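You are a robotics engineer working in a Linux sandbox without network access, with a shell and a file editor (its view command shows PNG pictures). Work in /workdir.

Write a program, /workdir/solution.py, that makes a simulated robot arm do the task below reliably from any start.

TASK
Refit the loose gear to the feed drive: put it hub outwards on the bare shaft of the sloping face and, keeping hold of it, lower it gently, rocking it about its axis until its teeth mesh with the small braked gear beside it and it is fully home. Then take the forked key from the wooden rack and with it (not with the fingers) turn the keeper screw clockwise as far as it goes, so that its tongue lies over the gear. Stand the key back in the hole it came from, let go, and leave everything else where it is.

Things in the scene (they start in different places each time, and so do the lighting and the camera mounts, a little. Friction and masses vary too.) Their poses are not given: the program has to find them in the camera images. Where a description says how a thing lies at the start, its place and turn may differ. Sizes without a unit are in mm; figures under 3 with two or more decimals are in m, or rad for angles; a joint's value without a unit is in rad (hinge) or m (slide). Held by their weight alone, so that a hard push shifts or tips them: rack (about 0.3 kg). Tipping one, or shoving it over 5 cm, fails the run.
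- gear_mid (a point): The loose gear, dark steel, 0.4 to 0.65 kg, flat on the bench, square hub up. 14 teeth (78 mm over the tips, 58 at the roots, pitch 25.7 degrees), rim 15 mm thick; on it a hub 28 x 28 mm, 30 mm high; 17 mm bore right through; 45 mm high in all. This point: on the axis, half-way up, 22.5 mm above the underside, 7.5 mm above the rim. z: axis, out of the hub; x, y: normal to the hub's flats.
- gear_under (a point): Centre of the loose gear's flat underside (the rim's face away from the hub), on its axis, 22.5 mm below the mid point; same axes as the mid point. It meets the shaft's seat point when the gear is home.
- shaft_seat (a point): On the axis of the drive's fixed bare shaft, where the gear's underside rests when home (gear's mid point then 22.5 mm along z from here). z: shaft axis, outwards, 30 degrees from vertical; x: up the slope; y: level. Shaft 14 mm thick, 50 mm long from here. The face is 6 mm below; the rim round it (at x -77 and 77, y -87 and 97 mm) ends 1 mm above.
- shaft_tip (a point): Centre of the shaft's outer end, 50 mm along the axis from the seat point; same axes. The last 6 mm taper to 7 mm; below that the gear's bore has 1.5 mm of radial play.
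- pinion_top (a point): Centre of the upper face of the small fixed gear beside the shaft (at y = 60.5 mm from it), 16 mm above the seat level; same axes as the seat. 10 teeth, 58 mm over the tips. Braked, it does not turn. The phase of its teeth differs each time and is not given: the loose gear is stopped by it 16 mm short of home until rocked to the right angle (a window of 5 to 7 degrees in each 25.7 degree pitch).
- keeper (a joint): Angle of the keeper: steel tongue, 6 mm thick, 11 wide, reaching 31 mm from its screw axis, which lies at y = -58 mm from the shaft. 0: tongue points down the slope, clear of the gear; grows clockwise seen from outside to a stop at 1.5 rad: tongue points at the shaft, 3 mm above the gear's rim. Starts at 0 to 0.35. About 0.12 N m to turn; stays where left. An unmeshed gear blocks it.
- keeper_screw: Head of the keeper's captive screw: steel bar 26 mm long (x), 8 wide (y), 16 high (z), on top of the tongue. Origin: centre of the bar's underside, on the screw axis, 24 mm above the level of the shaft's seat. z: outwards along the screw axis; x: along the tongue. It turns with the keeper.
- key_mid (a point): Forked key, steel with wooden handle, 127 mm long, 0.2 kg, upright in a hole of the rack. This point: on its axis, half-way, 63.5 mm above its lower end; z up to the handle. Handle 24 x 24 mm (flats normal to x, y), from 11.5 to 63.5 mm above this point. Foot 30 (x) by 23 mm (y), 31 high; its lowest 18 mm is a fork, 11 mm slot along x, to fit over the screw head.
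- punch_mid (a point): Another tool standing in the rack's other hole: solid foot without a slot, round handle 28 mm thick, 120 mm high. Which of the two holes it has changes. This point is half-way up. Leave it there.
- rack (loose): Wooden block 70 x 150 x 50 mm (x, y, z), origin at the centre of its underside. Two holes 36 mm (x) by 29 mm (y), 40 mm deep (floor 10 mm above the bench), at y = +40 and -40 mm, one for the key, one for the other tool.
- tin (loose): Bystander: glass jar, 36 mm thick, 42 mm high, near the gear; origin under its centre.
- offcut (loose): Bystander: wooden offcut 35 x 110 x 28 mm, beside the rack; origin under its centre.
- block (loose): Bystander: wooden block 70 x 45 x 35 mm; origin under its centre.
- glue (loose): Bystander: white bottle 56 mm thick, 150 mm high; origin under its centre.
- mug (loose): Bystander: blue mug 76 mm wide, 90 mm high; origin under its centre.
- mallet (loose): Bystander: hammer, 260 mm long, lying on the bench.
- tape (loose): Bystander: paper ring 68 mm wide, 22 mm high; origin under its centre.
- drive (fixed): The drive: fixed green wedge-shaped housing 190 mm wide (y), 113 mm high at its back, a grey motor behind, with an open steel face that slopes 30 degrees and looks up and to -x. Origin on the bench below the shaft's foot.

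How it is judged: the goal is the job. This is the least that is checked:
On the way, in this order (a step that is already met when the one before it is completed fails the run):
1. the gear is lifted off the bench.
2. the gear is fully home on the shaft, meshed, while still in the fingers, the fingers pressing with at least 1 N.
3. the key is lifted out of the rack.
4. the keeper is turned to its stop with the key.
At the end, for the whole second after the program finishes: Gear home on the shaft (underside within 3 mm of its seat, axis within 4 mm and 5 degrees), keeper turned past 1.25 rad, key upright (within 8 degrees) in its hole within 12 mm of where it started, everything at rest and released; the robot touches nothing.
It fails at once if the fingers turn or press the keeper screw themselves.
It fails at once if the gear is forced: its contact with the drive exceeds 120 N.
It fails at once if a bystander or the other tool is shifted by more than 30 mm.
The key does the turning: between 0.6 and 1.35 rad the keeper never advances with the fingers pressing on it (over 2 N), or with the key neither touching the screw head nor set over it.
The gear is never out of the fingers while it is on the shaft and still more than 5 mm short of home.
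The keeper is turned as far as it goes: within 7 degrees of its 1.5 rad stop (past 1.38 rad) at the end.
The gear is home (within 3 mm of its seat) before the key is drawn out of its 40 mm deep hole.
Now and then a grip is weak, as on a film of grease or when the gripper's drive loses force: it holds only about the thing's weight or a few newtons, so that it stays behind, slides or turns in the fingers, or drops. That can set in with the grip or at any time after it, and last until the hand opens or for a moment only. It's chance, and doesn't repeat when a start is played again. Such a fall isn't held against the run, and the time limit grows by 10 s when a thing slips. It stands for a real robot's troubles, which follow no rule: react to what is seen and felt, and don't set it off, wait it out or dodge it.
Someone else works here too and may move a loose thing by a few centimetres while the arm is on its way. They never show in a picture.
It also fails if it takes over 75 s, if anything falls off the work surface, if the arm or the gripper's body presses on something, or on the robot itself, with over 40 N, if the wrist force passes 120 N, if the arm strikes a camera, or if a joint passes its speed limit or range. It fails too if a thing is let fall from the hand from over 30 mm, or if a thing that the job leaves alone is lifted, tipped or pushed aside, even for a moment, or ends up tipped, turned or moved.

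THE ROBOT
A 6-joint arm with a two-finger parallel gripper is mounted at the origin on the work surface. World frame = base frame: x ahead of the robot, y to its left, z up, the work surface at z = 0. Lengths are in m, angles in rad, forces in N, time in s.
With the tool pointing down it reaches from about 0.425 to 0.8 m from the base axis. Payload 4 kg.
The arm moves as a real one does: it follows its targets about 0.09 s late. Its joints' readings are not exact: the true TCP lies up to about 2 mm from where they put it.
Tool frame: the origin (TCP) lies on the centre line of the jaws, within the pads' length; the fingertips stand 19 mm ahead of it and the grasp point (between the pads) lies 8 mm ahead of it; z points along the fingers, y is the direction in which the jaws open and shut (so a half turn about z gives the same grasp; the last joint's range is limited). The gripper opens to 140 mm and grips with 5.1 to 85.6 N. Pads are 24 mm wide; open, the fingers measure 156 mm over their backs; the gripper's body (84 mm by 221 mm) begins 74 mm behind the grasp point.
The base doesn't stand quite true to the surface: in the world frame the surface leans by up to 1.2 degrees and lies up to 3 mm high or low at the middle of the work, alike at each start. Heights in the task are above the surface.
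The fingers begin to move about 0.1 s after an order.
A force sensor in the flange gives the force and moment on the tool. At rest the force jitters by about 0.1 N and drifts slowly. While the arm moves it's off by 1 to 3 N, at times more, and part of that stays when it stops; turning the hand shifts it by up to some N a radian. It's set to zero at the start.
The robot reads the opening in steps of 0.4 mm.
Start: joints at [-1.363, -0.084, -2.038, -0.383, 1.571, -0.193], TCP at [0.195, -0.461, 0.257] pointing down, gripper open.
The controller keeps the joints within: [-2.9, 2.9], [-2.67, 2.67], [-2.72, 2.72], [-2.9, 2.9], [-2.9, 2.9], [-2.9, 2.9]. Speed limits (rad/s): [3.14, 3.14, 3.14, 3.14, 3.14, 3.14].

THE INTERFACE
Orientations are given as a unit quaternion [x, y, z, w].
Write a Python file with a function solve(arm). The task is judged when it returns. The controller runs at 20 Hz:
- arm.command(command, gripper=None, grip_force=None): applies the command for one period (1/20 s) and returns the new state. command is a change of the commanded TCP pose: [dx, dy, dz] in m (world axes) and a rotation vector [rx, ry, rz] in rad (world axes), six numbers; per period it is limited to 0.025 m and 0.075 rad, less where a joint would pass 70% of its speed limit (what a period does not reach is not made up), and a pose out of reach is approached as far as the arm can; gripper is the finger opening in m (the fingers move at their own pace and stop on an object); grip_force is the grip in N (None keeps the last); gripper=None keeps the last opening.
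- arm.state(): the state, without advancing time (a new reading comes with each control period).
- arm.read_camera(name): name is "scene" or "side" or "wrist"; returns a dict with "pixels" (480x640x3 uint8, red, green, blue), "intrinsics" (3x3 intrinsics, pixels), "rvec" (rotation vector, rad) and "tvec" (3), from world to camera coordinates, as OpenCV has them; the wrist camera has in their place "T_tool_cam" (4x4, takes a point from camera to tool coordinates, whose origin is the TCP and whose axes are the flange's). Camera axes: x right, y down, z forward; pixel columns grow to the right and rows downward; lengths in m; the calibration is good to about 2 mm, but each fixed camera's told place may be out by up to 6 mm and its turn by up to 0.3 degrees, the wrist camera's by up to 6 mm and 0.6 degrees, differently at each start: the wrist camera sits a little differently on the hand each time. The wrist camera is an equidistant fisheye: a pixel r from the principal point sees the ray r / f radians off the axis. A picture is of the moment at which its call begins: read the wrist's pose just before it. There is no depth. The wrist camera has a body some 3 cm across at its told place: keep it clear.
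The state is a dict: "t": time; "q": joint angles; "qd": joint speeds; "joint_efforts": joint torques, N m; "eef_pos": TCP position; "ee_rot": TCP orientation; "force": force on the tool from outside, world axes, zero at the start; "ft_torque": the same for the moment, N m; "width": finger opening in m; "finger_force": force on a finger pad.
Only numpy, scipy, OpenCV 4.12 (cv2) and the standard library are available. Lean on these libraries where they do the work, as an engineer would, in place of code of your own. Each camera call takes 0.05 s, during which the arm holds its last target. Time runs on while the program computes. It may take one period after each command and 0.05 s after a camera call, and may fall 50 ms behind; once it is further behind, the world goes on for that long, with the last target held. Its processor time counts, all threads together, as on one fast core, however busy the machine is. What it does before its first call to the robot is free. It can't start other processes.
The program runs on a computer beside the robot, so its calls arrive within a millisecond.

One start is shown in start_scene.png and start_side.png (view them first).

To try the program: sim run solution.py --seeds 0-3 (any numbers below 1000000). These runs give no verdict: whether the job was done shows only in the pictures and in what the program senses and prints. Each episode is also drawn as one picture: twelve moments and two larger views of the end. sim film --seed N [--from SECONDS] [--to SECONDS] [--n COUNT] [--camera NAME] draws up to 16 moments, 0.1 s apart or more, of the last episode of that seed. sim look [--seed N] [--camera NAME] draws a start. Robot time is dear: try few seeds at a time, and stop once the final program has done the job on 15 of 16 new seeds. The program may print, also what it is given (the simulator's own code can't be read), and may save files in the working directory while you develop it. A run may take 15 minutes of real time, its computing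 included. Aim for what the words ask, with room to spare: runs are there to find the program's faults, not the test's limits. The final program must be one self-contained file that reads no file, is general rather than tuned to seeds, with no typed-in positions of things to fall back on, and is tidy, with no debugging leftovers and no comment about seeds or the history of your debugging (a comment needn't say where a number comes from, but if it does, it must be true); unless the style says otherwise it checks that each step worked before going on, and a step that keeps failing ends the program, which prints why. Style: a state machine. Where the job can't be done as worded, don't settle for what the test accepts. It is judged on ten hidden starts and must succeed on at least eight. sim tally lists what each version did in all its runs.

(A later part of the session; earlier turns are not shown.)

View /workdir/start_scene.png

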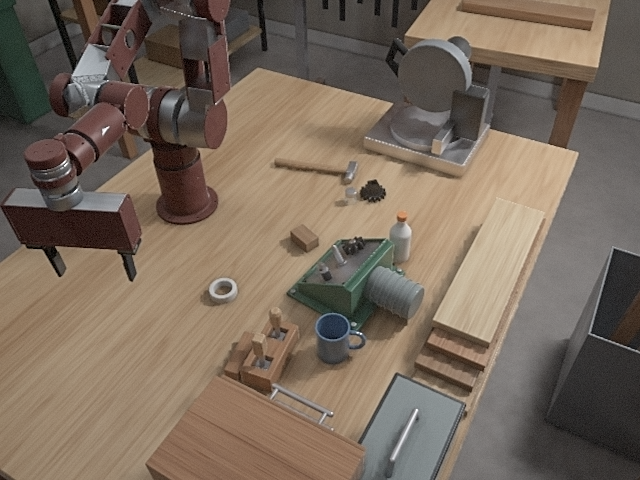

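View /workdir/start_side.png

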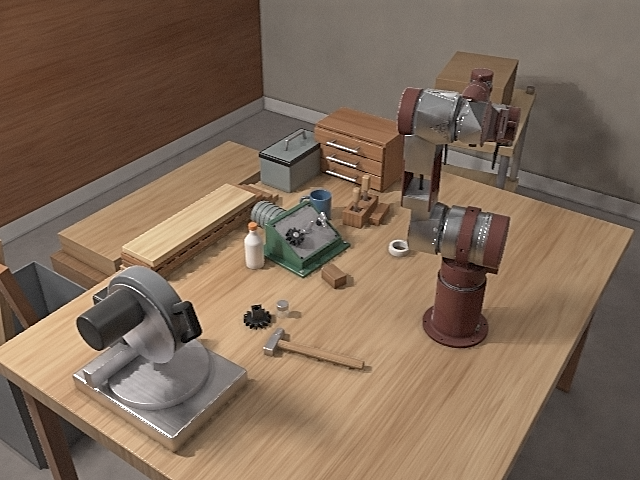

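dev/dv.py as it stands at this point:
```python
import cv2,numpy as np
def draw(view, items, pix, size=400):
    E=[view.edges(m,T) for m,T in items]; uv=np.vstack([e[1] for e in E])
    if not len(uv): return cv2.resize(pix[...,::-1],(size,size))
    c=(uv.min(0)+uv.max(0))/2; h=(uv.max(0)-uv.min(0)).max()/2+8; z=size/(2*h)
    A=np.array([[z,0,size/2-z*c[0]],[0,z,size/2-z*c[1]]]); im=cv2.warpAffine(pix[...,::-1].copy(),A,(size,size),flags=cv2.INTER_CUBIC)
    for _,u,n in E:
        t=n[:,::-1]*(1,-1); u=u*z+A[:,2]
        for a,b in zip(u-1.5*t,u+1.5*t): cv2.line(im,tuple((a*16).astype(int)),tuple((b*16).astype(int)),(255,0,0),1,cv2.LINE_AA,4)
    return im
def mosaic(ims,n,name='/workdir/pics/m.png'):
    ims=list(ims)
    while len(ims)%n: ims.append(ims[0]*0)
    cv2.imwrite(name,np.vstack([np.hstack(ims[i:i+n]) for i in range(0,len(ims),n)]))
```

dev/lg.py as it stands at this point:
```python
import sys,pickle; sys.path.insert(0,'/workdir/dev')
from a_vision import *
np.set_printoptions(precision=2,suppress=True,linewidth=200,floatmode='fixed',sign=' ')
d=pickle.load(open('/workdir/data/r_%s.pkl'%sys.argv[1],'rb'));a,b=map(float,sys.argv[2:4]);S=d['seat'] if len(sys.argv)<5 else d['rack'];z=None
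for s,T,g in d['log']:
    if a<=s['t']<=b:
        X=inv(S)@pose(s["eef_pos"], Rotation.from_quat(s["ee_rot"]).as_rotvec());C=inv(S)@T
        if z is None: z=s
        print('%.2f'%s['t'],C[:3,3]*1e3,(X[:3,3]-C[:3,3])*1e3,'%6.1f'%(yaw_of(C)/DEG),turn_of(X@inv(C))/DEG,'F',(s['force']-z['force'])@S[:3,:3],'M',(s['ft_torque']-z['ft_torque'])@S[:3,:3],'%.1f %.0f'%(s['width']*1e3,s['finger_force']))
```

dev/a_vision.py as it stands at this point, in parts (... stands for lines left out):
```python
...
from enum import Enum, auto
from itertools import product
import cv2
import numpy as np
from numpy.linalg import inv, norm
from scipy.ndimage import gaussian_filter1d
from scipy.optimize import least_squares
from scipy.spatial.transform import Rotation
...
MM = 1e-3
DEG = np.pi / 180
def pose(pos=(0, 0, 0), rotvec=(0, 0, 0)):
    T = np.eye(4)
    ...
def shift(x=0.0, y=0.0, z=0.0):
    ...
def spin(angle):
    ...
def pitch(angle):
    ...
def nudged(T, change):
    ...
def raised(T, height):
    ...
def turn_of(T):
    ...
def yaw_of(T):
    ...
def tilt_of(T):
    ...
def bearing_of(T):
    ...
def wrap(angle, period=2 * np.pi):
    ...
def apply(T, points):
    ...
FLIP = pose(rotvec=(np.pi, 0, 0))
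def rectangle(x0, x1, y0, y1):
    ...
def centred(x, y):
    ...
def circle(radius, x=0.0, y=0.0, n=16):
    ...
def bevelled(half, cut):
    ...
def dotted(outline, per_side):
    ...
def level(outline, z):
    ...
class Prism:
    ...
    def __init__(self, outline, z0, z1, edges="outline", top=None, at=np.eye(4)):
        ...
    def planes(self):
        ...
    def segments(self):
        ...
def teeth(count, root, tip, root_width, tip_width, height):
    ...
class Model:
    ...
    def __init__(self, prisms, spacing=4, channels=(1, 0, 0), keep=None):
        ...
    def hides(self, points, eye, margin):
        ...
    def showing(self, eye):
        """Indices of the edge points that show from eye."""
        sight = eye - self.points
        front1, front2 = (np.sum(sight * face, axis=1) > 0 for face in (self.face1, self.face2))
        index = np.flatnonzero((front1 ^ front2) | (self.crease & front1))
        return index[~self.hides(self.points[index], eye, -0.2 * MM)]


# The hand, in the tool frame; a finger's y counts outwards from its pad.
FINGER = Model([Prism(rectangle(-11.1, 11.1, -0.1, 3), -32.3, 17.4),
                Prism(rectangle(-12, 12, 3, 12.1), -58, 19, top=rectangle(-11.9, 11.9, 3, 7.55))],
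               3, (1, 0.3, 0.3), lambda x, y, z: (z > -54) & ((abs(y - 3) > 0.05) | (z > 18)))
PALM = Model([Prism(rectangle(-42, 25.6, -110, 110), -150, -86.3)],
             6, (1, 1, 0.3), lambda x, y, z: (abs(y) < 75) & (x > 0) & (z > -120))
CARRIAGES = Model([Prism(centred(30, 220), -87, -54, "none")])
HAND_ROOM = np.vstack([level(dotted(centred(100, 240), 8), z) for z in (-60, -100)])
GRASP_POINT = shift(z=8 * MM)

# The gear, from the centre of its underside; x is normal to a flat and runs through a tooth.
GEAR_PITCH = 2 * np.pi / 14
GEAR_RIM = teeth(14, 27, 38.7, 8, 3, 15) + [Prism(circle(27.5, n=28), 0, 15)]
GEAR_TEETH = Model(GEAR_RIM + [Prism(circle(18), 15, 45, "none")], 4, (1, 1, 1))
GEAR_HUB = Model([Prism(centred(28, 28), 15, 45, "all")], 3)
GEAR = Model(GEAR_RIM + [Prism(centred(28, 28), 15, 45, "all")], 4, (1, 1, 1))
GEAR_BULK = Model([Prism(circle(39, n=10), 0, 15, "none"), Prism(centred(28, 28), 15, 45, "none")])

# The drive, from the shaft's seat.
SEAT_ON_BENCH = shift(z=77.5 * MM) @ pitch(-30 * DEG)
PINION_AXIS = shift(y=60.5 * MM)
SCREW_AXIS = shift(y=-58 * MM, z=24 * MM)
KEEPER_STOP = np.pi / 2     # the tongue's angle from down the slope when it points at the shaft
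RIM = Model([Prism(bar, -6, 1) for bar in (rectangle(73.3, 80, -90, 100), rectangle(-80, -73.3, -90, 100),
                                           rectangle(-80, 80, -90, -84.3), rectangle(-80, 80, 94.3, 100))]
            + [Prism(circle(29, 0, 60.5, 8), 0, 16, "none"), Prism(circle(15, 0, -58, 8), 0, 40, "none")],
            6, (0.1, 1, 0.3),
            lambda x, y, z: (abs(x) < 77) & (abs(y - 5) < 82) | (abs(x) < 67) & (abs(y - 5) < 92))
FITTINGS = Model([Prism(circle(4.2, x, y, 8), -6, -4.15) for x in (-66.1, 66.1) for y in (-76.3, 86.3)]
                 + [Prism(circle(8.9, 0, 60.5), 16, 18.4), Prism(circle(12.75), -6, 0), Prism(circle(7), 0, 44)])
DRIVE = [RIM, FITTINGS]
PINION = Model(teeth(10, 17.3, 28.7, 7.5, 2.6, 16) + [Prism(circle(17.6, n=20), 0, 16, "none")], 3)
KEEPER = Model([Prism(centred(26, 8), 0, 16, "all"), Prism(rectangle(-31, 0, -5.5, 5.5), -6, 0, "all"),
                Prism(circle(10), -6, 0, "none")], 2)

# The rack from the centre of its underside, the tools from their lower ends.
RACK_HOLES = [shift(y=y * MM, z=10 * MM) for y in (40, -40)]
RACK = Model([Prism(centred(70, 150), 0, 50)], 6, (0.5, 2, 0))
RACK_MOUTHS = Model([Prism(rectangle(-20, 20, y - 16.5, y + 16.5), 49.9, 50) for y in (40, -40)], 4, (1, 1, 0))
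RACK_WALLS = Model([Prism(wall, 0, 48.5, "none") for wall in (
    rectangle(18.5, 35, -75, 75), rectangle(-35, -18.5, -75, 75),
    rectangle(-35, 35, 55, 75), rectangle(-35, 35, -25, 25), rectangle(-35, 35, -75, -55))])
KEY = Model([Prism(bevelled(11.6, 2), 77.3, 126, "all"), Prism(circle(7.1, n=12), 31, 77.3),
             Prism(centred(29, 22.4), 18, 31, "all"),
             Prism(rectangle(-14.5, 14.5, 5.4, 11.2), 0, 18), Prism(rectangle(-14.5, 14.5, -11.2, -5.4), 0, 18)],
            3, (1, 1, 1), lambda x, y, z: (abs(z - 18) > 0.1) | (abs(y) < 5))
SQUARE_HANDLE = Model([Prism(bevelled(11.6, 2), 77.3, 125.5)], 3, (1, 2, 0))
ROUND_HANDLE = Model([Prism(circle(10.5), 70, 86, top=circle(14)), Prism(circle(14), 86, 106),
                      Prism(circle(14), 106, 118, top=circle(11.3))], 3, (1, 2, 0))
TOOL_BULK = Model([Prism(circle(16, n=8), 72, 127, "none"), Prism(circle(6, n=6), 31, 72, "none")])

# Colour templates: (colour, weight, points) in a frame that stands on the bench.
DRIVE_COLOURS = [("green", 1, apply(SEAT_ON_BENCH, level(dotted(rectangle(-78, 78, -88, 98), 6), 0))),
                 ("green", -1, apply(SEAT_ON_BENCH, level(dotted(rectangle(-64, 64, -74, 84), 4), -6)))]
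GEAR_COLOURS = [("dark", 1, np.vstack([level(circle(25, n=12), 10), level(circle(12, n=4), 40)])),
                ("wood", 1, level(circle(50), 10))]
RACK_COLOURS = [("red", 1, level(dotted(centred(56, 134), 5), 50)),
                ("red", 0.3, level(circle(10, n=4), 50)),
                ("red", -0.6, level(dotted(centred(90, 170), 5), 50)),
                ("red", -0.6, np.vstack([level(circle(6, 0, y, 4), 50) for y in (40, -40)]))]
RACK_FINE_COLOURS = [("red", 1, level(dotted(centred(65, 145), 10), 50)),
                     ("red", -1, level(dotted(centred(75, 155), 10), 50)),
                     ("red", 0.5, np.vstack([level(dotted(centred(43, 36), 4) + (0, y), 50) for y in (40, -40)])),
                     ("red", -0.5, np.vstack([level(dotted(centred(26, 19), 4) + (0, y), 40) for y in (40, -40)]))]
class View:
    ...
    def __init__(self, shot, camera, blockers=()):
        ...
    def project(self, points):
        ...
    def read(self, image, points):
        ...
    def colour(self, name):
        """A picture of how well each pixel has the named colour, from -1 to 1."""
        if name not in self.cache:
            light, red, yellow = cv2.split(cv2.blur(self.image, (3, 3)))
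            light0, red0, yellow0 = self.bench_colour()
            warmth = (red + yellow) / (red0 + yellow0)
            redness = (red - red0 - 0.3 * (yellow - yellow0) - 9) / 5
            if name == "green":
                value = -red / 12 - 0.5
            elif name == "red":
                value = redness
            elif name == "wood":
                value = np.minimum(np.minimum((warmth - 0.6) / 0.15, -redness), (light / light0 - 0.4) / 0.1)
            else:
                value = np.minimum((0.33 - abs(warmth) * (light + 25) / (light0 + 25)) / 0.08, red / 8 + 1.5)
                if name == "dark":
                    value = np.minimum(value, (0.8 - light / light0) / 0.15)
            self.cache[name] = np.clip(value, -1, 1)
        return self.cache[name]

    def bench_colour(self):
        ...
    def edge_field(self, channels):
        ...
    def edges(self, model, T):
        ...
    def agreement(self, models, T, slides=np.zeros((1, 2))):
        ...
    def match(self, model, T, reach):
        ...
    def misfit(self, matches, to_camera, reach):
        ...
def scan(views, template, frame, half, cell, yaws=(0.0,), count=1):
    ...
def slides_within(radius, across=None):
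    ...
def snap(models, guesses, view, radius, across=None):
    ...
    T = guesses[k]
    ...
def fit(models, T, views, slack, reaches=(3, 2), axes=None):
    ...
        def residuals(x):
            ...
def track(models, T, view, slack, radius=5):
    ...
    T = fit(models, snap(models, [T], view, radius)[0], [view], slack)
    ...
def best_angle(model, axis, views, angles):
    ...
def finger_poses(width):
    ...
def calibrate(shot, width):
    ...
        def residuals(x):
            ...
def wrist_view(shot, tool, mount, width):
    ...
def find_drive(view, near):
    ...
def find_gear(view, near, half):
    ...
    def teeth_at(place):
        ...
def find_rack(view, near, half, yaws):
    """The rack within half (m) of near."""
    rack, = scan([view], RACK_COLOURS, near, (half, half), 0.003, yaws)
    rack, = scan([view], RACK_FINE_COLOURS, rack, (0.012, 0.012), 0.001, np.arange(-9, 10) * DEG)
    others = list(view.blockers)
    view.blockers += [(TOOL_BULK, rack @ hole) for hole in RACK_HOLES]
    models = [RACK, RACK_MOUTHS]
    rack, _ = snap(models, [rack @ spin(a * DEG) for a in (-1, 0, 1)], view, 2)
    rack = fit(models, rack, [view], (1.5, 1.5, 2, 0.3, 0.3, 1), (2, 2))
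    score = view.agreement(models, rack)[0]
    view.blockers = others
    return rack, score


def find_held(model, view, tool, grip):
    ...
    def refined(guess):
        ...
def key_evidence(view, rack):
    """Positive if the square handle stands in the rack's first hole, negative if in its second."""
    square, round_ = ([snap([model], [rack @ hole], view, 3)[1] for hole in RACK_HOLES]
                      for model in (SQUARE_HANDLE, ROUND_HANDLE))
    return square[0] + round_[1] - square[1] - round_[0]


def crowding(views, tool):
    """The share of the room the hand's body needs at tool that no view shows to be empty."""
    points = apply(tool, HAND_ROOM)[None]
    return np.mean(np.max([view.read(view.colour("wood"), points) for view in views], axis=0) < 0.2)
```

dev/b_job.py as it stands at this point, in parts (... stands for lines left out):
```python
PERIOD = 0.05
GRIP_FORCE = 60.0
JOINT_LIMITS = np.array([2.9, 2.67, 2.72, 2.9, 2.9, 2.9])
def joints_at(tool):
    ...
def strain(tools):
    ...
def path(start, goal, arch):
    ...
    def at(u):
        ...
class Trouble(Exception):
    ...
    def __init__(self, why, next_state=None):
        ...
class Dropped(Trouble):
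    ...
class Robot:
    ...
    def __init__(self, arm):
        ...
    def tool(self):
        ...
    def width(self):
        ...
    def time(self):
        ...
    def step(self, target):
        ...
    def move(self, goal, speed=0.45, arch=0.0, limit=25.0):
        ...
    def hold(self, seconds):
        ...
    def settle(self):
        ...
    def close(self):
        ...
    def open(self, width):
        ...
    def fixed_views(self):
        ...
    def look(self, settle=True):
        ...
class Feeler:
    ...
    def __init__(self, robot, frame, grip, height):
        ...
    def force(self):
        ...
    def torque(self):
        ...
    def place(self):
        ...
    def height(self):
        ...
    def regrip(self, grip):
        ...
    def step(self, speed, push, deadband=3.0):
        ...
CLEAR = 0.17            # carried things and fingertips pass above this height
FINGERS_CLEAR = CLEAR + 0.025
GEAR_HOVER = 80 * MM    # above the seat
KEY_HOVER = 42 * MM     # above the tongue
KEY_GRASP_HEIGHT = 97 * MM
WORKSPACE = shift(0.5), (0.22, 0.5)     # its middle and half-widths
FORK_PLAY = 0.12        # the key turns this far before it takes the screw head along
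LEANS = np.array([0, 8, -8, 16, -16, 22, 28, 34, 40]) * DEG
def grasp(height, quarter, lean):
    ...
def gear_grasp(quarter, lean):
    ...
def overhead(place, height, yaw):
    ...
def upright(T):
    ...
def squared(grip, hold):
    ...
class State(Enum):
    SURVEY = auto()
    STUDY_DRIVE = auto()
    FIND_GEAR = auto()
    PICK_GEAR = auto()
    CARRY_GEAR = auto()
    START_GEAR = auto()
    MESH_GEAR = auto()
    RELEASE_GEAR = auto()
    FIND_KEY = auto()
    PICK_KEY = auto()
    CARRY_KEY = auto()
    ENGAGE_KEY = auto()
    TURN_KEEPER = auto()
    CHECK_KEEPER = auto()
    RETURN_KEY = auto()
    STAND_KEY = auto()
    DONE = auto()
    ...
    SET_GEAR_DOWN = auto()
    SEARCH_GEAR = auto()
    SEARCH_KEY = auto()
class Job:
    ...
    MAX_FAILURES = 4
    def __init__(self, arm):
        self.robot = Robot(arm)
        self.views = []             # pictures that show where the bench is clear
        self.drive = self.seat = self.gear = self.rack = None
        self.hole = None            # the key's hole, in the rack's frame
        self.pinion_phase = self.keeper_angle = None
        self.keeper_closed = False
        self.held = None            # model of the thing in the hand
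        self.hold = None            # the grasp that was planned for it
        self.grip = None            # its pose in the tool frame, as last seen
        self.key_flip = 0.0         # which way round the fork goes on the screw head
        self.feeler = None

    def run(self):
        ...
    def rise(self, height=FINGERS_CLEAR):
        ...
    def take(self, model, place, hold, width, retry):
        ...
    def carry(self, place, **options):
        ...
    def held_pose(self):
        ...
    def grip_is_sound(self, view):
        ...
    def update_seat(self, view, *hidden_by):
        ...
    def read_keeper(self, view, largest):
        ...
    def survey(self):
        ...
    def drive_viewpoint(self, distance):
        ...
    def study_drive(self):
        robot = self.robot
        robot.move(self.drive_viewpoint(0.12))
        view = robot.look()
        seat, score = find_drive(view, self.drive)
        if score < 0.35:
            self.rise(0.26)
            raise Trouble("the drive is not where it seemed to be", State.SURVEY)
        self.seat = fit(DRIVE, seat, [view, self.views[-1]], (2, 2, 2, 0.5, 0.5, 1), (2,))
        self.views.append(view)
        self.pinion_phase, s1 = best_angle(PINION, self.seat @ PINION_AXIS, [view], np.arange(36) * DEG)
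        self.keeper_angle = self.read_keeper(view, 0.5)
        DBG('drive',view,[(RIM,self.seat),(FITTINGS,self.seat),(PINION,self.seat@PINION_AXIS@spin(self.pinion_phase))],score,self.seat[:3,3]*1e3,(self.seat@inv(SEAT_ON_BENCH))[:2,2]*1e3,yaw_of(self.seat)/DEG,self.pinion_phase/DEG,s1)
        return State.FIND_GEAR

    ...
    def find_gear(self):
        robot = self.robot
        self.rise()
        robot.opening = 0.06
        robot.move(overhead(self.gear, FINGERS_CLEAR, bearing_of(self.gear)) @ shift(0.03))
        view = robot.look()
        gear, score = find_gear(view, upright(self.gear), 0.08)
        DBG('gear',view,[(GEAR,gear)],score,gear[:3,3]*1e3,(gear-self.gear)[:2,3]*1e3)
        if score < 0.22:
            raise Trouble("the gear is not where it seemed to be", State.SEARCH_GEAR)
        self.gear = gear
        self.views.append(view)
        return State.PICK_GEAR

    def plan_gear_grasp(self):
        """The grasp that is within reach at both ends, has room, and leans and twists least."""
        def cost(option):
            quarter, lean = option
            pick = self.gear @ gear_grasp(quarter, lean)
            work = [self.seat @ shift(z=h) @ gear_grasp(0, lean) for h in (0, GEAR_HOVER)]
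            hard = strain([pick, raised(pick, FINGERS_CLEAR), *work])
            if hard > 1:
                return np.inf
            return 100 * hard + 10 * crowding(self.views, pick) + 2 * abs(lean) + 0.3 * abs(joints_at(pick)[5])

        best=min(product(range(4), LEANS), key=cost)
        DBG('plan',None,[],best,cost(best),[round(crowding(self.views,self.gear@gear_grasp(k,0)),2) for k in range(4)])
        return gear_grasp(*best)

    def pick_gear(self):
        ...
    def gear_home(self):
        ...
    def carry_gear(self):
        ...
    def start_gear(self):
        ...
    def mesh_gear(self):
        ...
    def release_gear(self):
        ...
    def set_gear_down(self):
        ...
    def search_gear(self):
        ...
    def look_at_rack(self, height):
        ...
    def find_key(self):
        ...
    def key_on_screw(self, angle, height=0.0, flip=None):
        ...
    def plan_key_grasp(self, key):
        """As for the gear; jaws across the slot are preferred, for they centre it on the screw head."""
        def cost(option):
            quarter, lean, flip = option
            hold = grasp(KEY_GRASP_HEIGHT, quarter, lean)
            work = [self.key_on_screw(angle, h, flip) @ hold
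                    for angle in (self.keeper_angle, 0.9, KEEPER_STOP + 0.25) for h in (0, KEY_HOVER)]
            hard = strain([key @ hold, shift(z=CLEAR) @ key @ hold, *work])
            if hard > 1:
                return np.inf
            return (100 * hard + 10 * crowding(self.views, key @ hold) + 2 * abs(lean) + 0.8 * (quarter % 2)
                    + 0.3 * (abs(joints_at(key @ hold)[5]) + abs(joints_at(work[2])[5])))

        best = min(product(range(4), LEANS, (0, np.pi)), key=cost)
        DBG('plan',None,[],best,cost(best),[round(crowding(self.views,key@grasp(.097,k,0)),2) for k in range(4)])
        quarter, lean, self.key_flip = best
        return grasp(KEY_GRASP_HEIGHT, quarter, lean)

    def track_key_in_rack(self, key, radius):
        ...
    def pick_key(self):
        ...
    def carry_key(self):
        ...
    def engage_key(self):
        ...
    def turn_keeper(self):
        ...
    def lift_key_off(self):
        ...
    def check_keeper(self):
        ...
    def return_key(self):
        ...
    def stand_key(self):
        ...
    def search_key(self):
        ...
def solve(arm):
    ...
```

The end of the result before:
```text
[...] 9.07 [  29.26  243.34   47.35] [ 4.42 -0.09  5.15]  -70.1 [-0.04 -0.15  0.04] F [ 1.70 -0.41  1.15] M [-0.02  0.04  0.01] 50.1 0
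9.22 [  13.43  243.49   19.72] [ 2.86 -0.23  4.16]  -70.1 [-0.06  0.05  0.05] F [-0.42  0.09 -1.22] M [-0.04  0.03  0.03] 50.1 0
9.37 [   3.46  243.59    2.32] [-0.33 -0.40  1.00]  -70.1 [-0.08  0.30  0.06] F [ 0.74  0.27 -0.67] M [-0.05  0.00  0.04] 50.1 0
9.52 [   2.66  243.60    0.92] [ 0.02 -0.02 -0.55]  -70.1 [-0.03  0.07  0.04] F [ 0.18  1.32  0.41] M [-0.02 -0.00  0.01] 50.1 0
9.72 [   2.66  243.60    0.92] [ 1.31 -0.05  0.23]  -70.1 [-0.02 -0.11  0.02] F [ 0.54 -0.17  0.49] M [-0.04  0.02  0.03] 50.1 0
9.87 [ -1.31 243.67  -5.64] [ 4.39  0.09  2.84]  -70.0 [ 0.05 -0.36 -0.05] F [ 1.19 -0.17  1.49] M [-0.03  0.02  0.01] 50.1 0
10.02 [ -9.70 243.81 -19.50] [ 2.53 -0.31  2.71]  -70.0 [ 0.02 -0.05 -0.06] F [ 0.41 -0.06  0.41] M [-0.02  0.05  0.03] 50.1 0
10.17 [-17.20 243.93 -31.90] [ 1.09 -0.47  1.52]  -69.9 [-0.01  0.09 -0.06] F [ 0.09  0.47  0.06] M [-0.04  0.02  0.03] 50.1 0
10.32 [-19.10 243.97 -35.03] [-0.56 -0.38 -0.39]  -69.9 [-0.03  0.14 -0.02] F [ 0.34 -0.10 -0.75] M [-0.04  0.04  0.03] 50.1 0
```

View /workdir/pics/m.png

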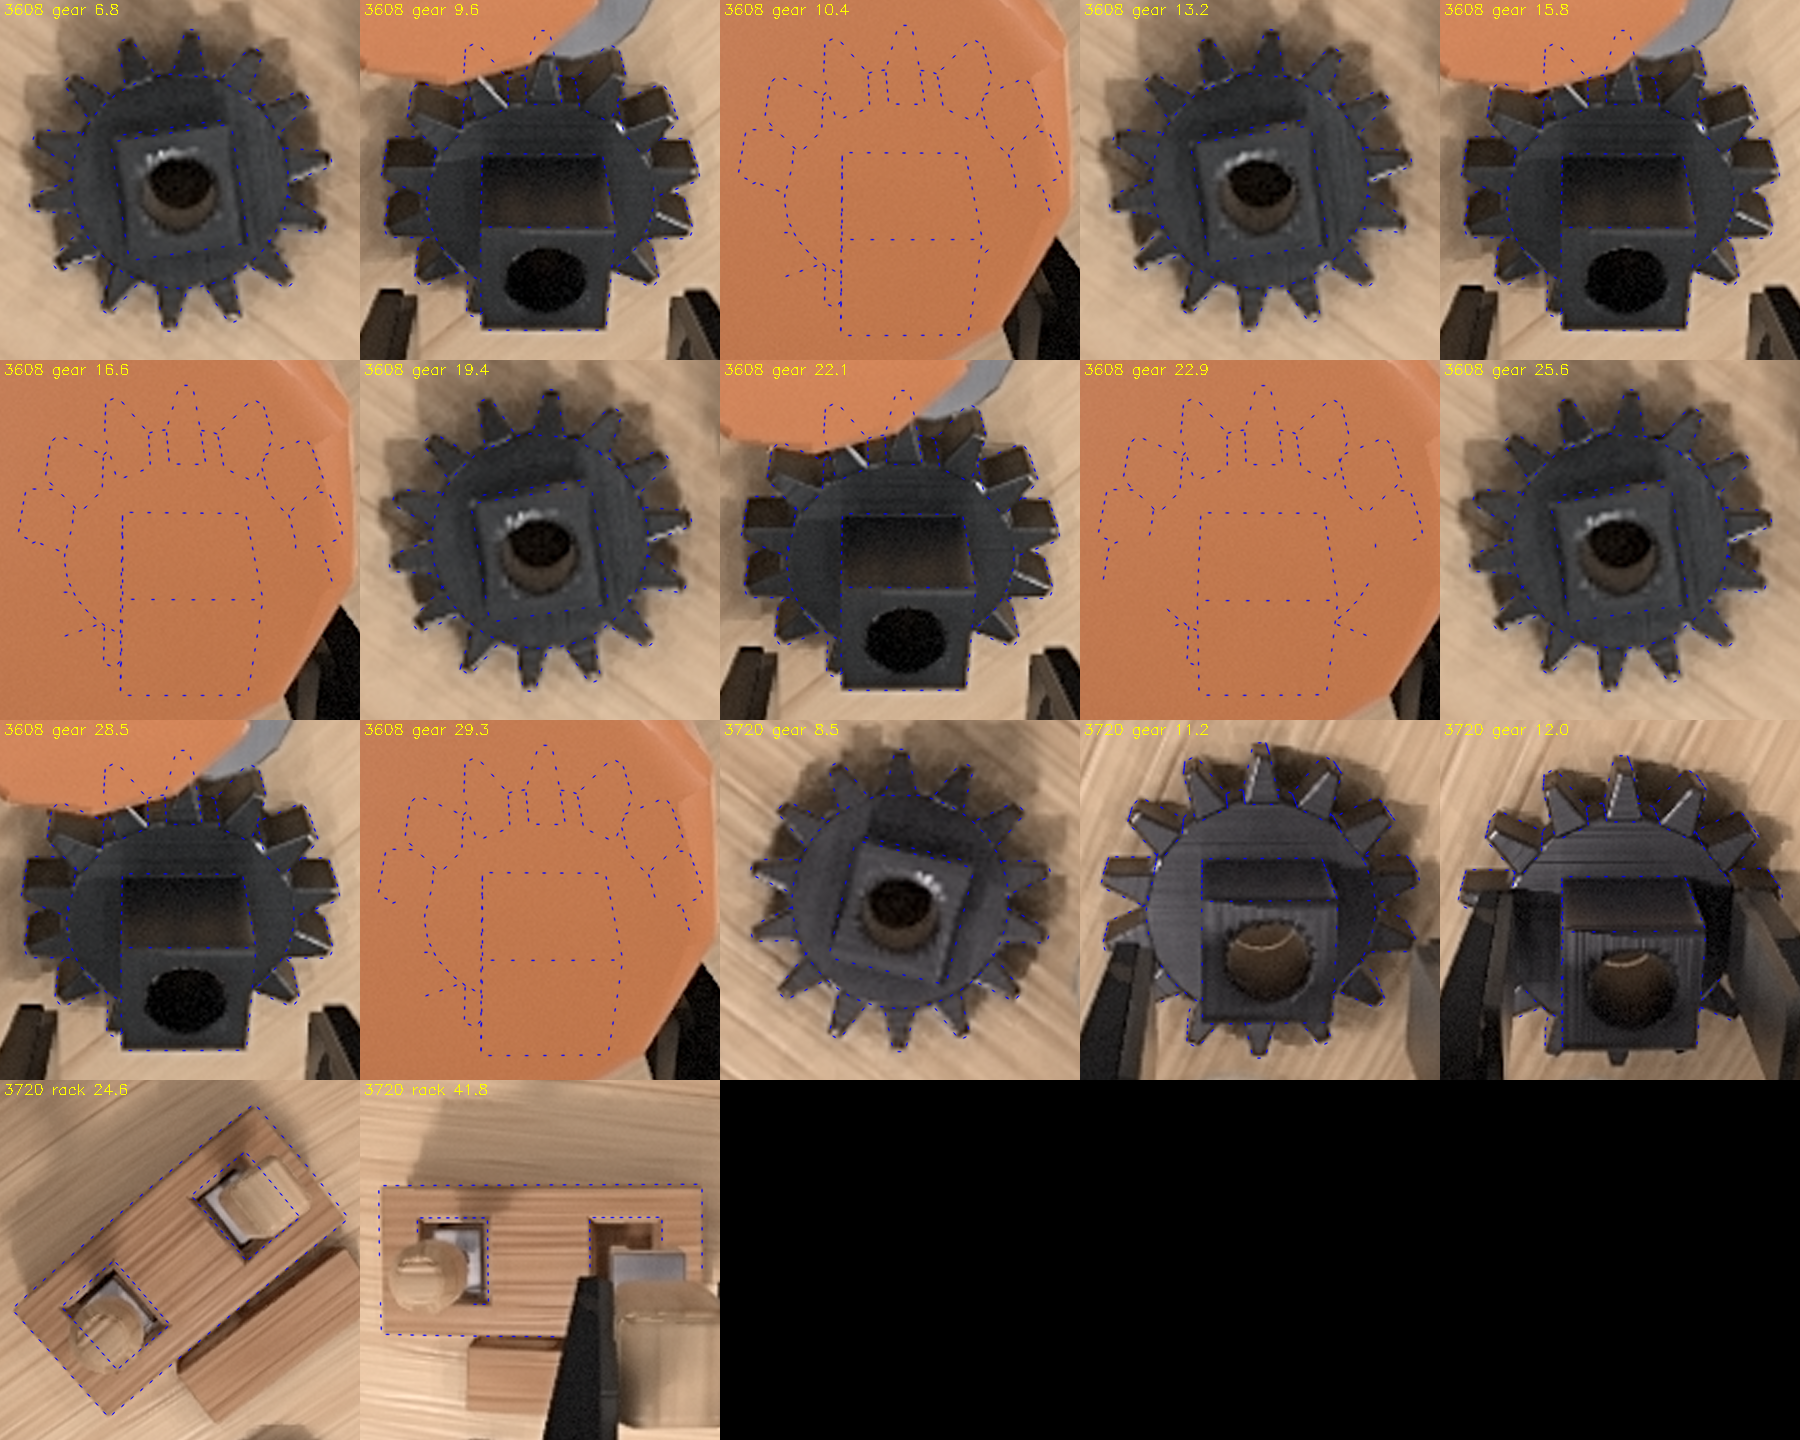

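```bash
cd /workdir; cat > dev/t7.py <<'E'
import sys; sys.path.insert(0,'dev')
from a_vision import *; from dv import *; import pickle,glob
o=[]
for k in ('3608','3720','1191','3478'):
    d=pickle.load(open('data/r_%s.pkl'%k,'rb'));V=[]
    idx=[1,2,3,4,5]+[i for t,i,*_ in d['dbg'] if t=='rack'][:1]
    for i in idx:
        n,s,c=d['shots'][i]
        V.append(wrist_view(c,pose(s["eef_pos"], Rotation.from_quat(s["ee_rot"]).as_rotvec()),d['mount'],s['width']) if n=='wrist' else View(c,inv(pose(c['tvec'],c['rvec']))))
    xs,ys=np.arange(.8,.15,-.003),np.arange(.65,-.65,-.003)
    for z in (.06,.1,.14,.18):
        g=np.stack(np.broadcast_arrays(xs[:,None],ys[None],z),-1)
        m=np.max([v.read(v.colour('wood'),g) for v in V],0);im=cv2.cvtColor(((m>.2)*200+30).astype('u1'),cv2.COLOR_GRAY2BGR);im[::33,:,0]=255;im[:,17::33,0]=255;o.append(im)
mosaic(o,4)
E
python3 dev/t7.py; for s in $(seq 100 129); do sim look --seed $s; done > /tmp/looks.txt; python3 - <<'E'
import re,cv2,numpy as np,pickle,sys,glob
sys.path.insert(0,'/workdir/dev')
from a_vision import *; from dv import *
c=pickle.load(open(sorted(glob.glob('/workdir/data/start*'))[0],'rb'))['scene'];o=[]
for i,l in enumerate(open('/tmp/looks.txt')):
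    im=cv2.imread(l.split()[-1]);v=View(dict(c,pixels=im[...,::-1]),inv(pose(c['tvec'],c['rvec'])))
    # the base flange fixes the picture's offset
    D,=scan([v],DRIVE_COLOURS,shift(.55),(.2,.35),.008,np.arange(-50,51,5)*DEG)
    a=im[100:440,130:520].copy();cv2.putText(a,'%d %.2f %.2f %.0f'%(100+i,*D[:2,3],yaw_of(D)/DEG),(3,16),0,.6,(0,255,255),2);o.append(cv2.resize(a,None,fx=.8,fy=.8,interpolation=cv2.INTER_AREA))
mosaic(o,6,'/workdir/pics/m2.png')
E
```

View /workdir/pics/m.png

View /workdir/pics/m2.png

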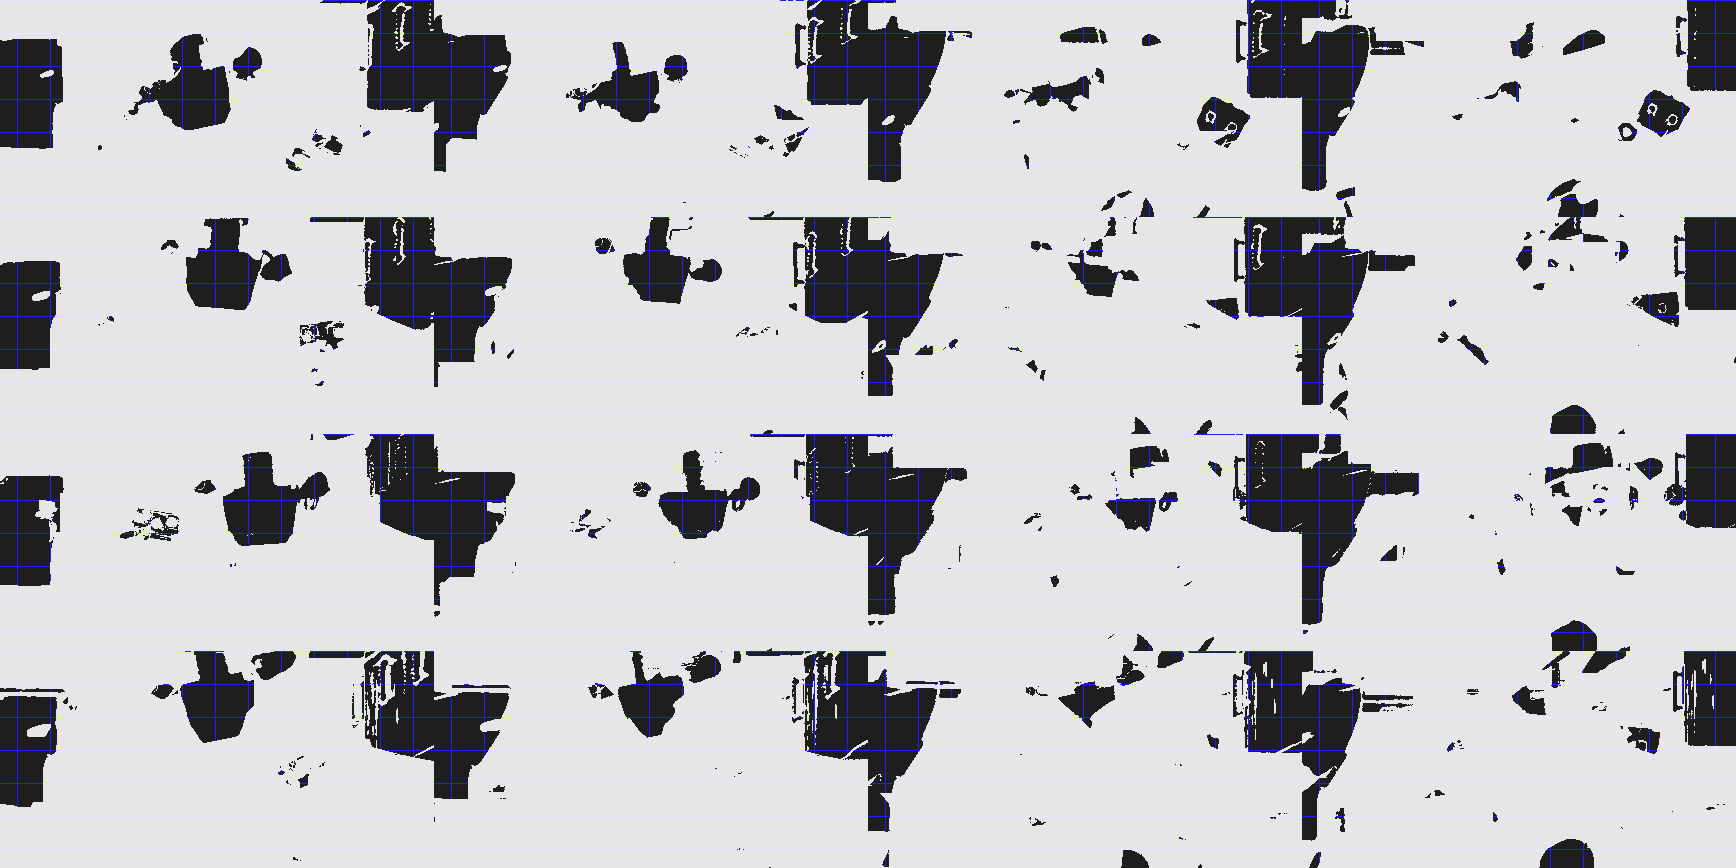

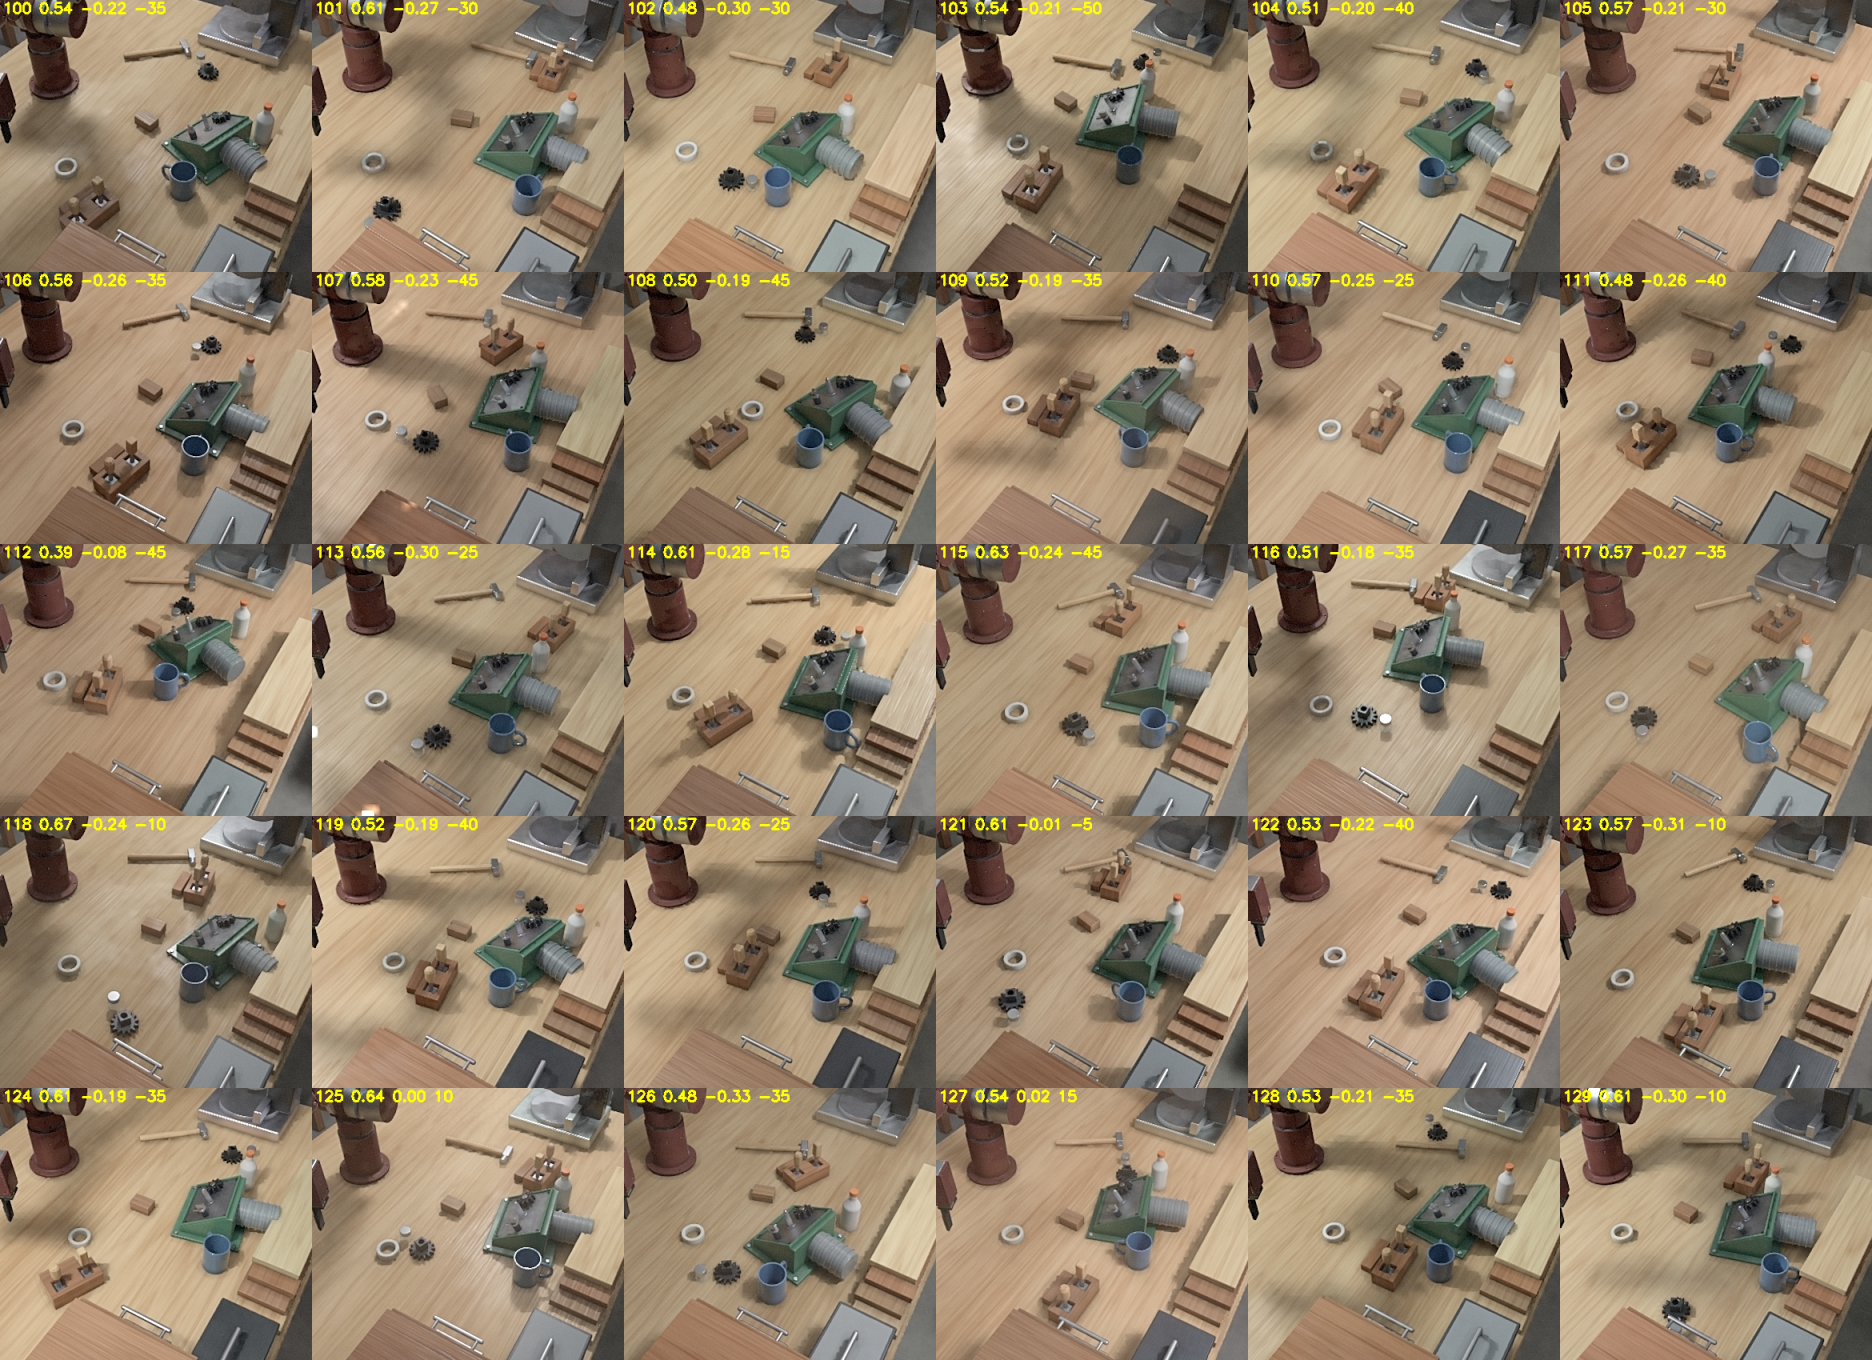

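```bash
cd /workdir; python3 - <<'E'
s=open('dev/a_vision.py').read()
s=s.replace("value = -red / 12 - 0.5\n","value = np.minimum(-red / 12 - 0.5, yellow / 6 + 0.5)\n            elif name == \"orange\":\n                value = np.minimum((red - red0 - 35) / 10, (yellow - 0.9 * yellow0) / 8)\n")
s=s.replace('''HAND_ROOM = np.vstack([level(dotted(centred(100, 240), 8), z) for z in (-60, -100)])
''','''# The room it needs: round the gripper's body, round the camera and along the camera's line of sight.
HAND_ROOM = np.vstack([level(list(product(range(-52, 53, 13), range(-120, 121, 12))), -58),
                       level(dotted(centred(104, 240), 12), -100),
                       *(level(circle(28, 84, -14, 12), z) for z in (-135, -165)),
                       *(level(circle(12, 84 - 0.43 * depth, -7, 4), depth - 163) for depth in range(30, 111, 20))])
''')
s=s.replace('''                 ("green", -1, apply(''','''                 ("green", 0.7, level(dotted(rectangle(-80, 75, -100, 110), 5), 8)),
                 ("green", -0.5, level(dotted(rectangle(-105, 115, -128, 138), 5), 0)),
                 ("green", -1, apply(''')
s=s.replace('''RACK_COLOURS = [''','''BOTTLE_COLOURS = [("orange", 1, level(circle(7, n=6), 140)), ("orange", -1, level(circle(32, n=8), 140))]
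RACK_COLOURS = [''')
a=s.index("def crowding")
s=s[:a]+'''def crowding(views, bottle, tool):
    """How much of the room the hand needs at tool is not seen to be empty; 1 is a likely collision.

    A point is empty if any view sees bare bench through it. One that is not may merely lie in
    front of something in each view, so it counts more if the points below it are not empty either.
    """
    points = apply(tool, HAND_ROOM)
    column = np.stack([points * (1, 1, share) for share in (1, 0.7, 0.4)])
    unseen = np.max([view.read(view.colour("wood"), column) for view in views], axis=0) < 0.2
    thickness = np.interp(points[:, 2], (0.11, 0.135, 0.158, 0.16), (0.034, 0.022, 0.022, 0))
    in_bottle = norm(points[:, :2] - bottle[:2, 3], axis=1) < thickness
    return 0.015 * unseen[0].sum() + 0.08 * unseen.all(axis=0).sum() + 0.5 * in_bottle.sum()
'''
# the tools standing in the rack help to fix it
s=s.replace('''    rack, _ = snap(models, [rack @ spin(a * DEG) for a in (-1, 0, 1)], view, 2)''','''    rack, _ = snap(models, [rack @ spin(a * DEG) for a in (-2, -1, 0, 1, 2)], view, 4)''')
open('dev/a_vision.py','w').write(s)
s=open('dev/b_job.py').read()
s=s.replace("10 * crowding(self.views, pick)","crowding(self.views, self.bottle, pick)").replace("10 * crowding(self.views, key @ hold)","crowding(self.views, self.bottle, key @ hold)").replace("crowding(self.views,self.gear@","crowding(self.views,self.bottle,self.gear@").replace("crowding(self.views,key@","crowding(self.views,self.bottle,key@")
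s=s.replace("        self.views.append(view)\n        self.pinion_phase","        self.views.append(view)\n        self.bottle, = scan(self.views, BOTTLE_COLOURS, shift(*self.drive[:2, 3]), (0.2, 0.3), 0.004)\n        self.pinion_phase")
s=s.replace("self.drive = self.seat = self.gear = self.rack = None","self.drive = self.seat = self.gear = self.rack = self.bottle = None")
open('dev/b_job.py','w').write(s)
E
cat > dev/t8.py <<'E'
import sys; sys.path.insert(0,'dev')
from a_vision import *; from dv import *; import pickle,glob
np.set_printoptions(precision=2,suppress=True,linewidth=200)
o=[]
for f in sorted(glob.glob('data/r_*')):
    d=pickle.load(open(f,'rb'));V=[]
    for i in [1,2,3,4]:
        n,s,c=d['shots'][i]
        V.append(wrist_view(c,pose(s["eef_pos"], Rotation.from_quat(s["ee_rot"]).as_rotvec()),d['mount'],s['width']) if n=='wrist' else View(c,inv(pose(c['tvec'],c['rvec']))))
    S=d['seat']@inv(SEAT_ON_BENCH)
    r=[scan(vs,DRIVE_COLOURS,shift(.5),(.22,.5),.008,np.arange(-50,51,10)*DEG)[0] for vs in (V[:1],V[1:2],V[:2])]
    B,=scan(V,BOTTLE_COLOURS,shift(*S[:2,3]),(.2,.3),.004);D,=scan(V[:3],DRIVE_COLOURS,shift(*r[2][:2,3]),(.12,.12),.005,np.arange(-60,61,5)*DEG)
    print(f,[(T-S)[:2,3]*1e3 for T in r+[D]],round((yaw_of(D)-yaw_of(S))/DEG,1),'bottle',(inv(S)@B)[:2,3]*1e3,round(find_drive(V[3],D)[1],2))
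    for t,i,cam,b,it in d['dbg']:
        if t=='rack':
            n,s,c=d['shots'][i];v=View(c,cam,[]);R,sc=find_rack(v,shift(*it[0][1][:2,3]),.08,np.arange(-90,90,6)*DEG)
            K=[x[4][0][1] for x in d['dbg'] if x[0]=='key'][1];print('    key in rack',(inv(R)@K)[:3,3]*1e3,round(sc,2));break
    o+=[cv2.resize((V[k].colour('orange')*127+128).astype('u1'),(240,180)) for k in range(4)]
mosaic(o,8)
E
OMP_NUM_THREADS=1 python3 dev/t8.py
```

View /workdir/pics/m.png

```text
data/r_1001.pkl [array([-18.19,  17.35]), array([-10.19,  17.35]), array([-2.19,  9.35]), array([-2.19,  4.35])] -1.1 bottle [ 83.52 163.8 ] 0.65
    key in rack [ -0.11 -37.62   9.37] 0.55
data/r_1191.pkl [array([ 3.05, -0.57]), array([ 3.05, -8.57]), array([11.05, -0.57]), array([ 6.05, -0.57])] 2.0 bottle [104.49 158.73] 0.69
    key in rack [-1.12 39.97 10.08] 0.72
data/r_2114.pkl [array([-13.44,  40.75]), array([10.56,  8.75]), array([10.56,  8.75]), array([ 0.56, -1.25])] 3.3 bottle [101.65 176.8 ] 0.72
    key in rack [ -0.16 -40.75   8.94] 0.63
data/r_2834.pkl [array([ 9.01, -1.36]), array([-6.99, 14.64]), array([ 9.01, -9.36]), array([4.01, 0.64])] 0.9 bottle [100.92 180.91] 0.58
    key in rack [-1.05 41.36 10.83] 0.65
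data/r_3080.pkl [array([ 7.66, 12.98]), array([-0.34,  4.98]), array([-0.34,  4.98]), array([4.66, 4.98])] -0.1 bottle [ 77.6  159.78] 0.68
    key in rack [-0.28 41.6  10.18] 0.68
data/r_3478.pkl [array([3.7 , 9.81]), array([-4.3 , 33.81]), array([-4.3 , 17.81]), array([0.7 , 2.81])] -1.5 bottle [ 98.58 163.64] 0.62
    key in rack [  1.51 -39.93   9.67] 0.55
data/r_3608.pkl [array([11.27, -9.1 ]), array([-4.73, -9.1 ]), array([ 3.27, -9.1 ]), array([ 3.27, -4.1 ])] 2.9 bottle [ 70.51 156.68] 0.61
data/r_3720.pkl [array([ 2.62, 13.19]), array([ 2.62, -2.81]), array([ 2.62, -2.81]), array([ 2.62, -2.81])] 1.0 bottle [106.48 172.15] 0.76
    key in rack [  1.89 -38.55   9.85] 0.64
data/r_4430.pkl [array([ 1.21, 10.76]), array([9.21, 2.76]), array([ 9.21, -5.24]), array([ 4.21, -0.24])] 1.9 bottle [ 85.6  173.07] 0.68
    key in rack [ -0.37 -40.03   9.15] 0.61
```

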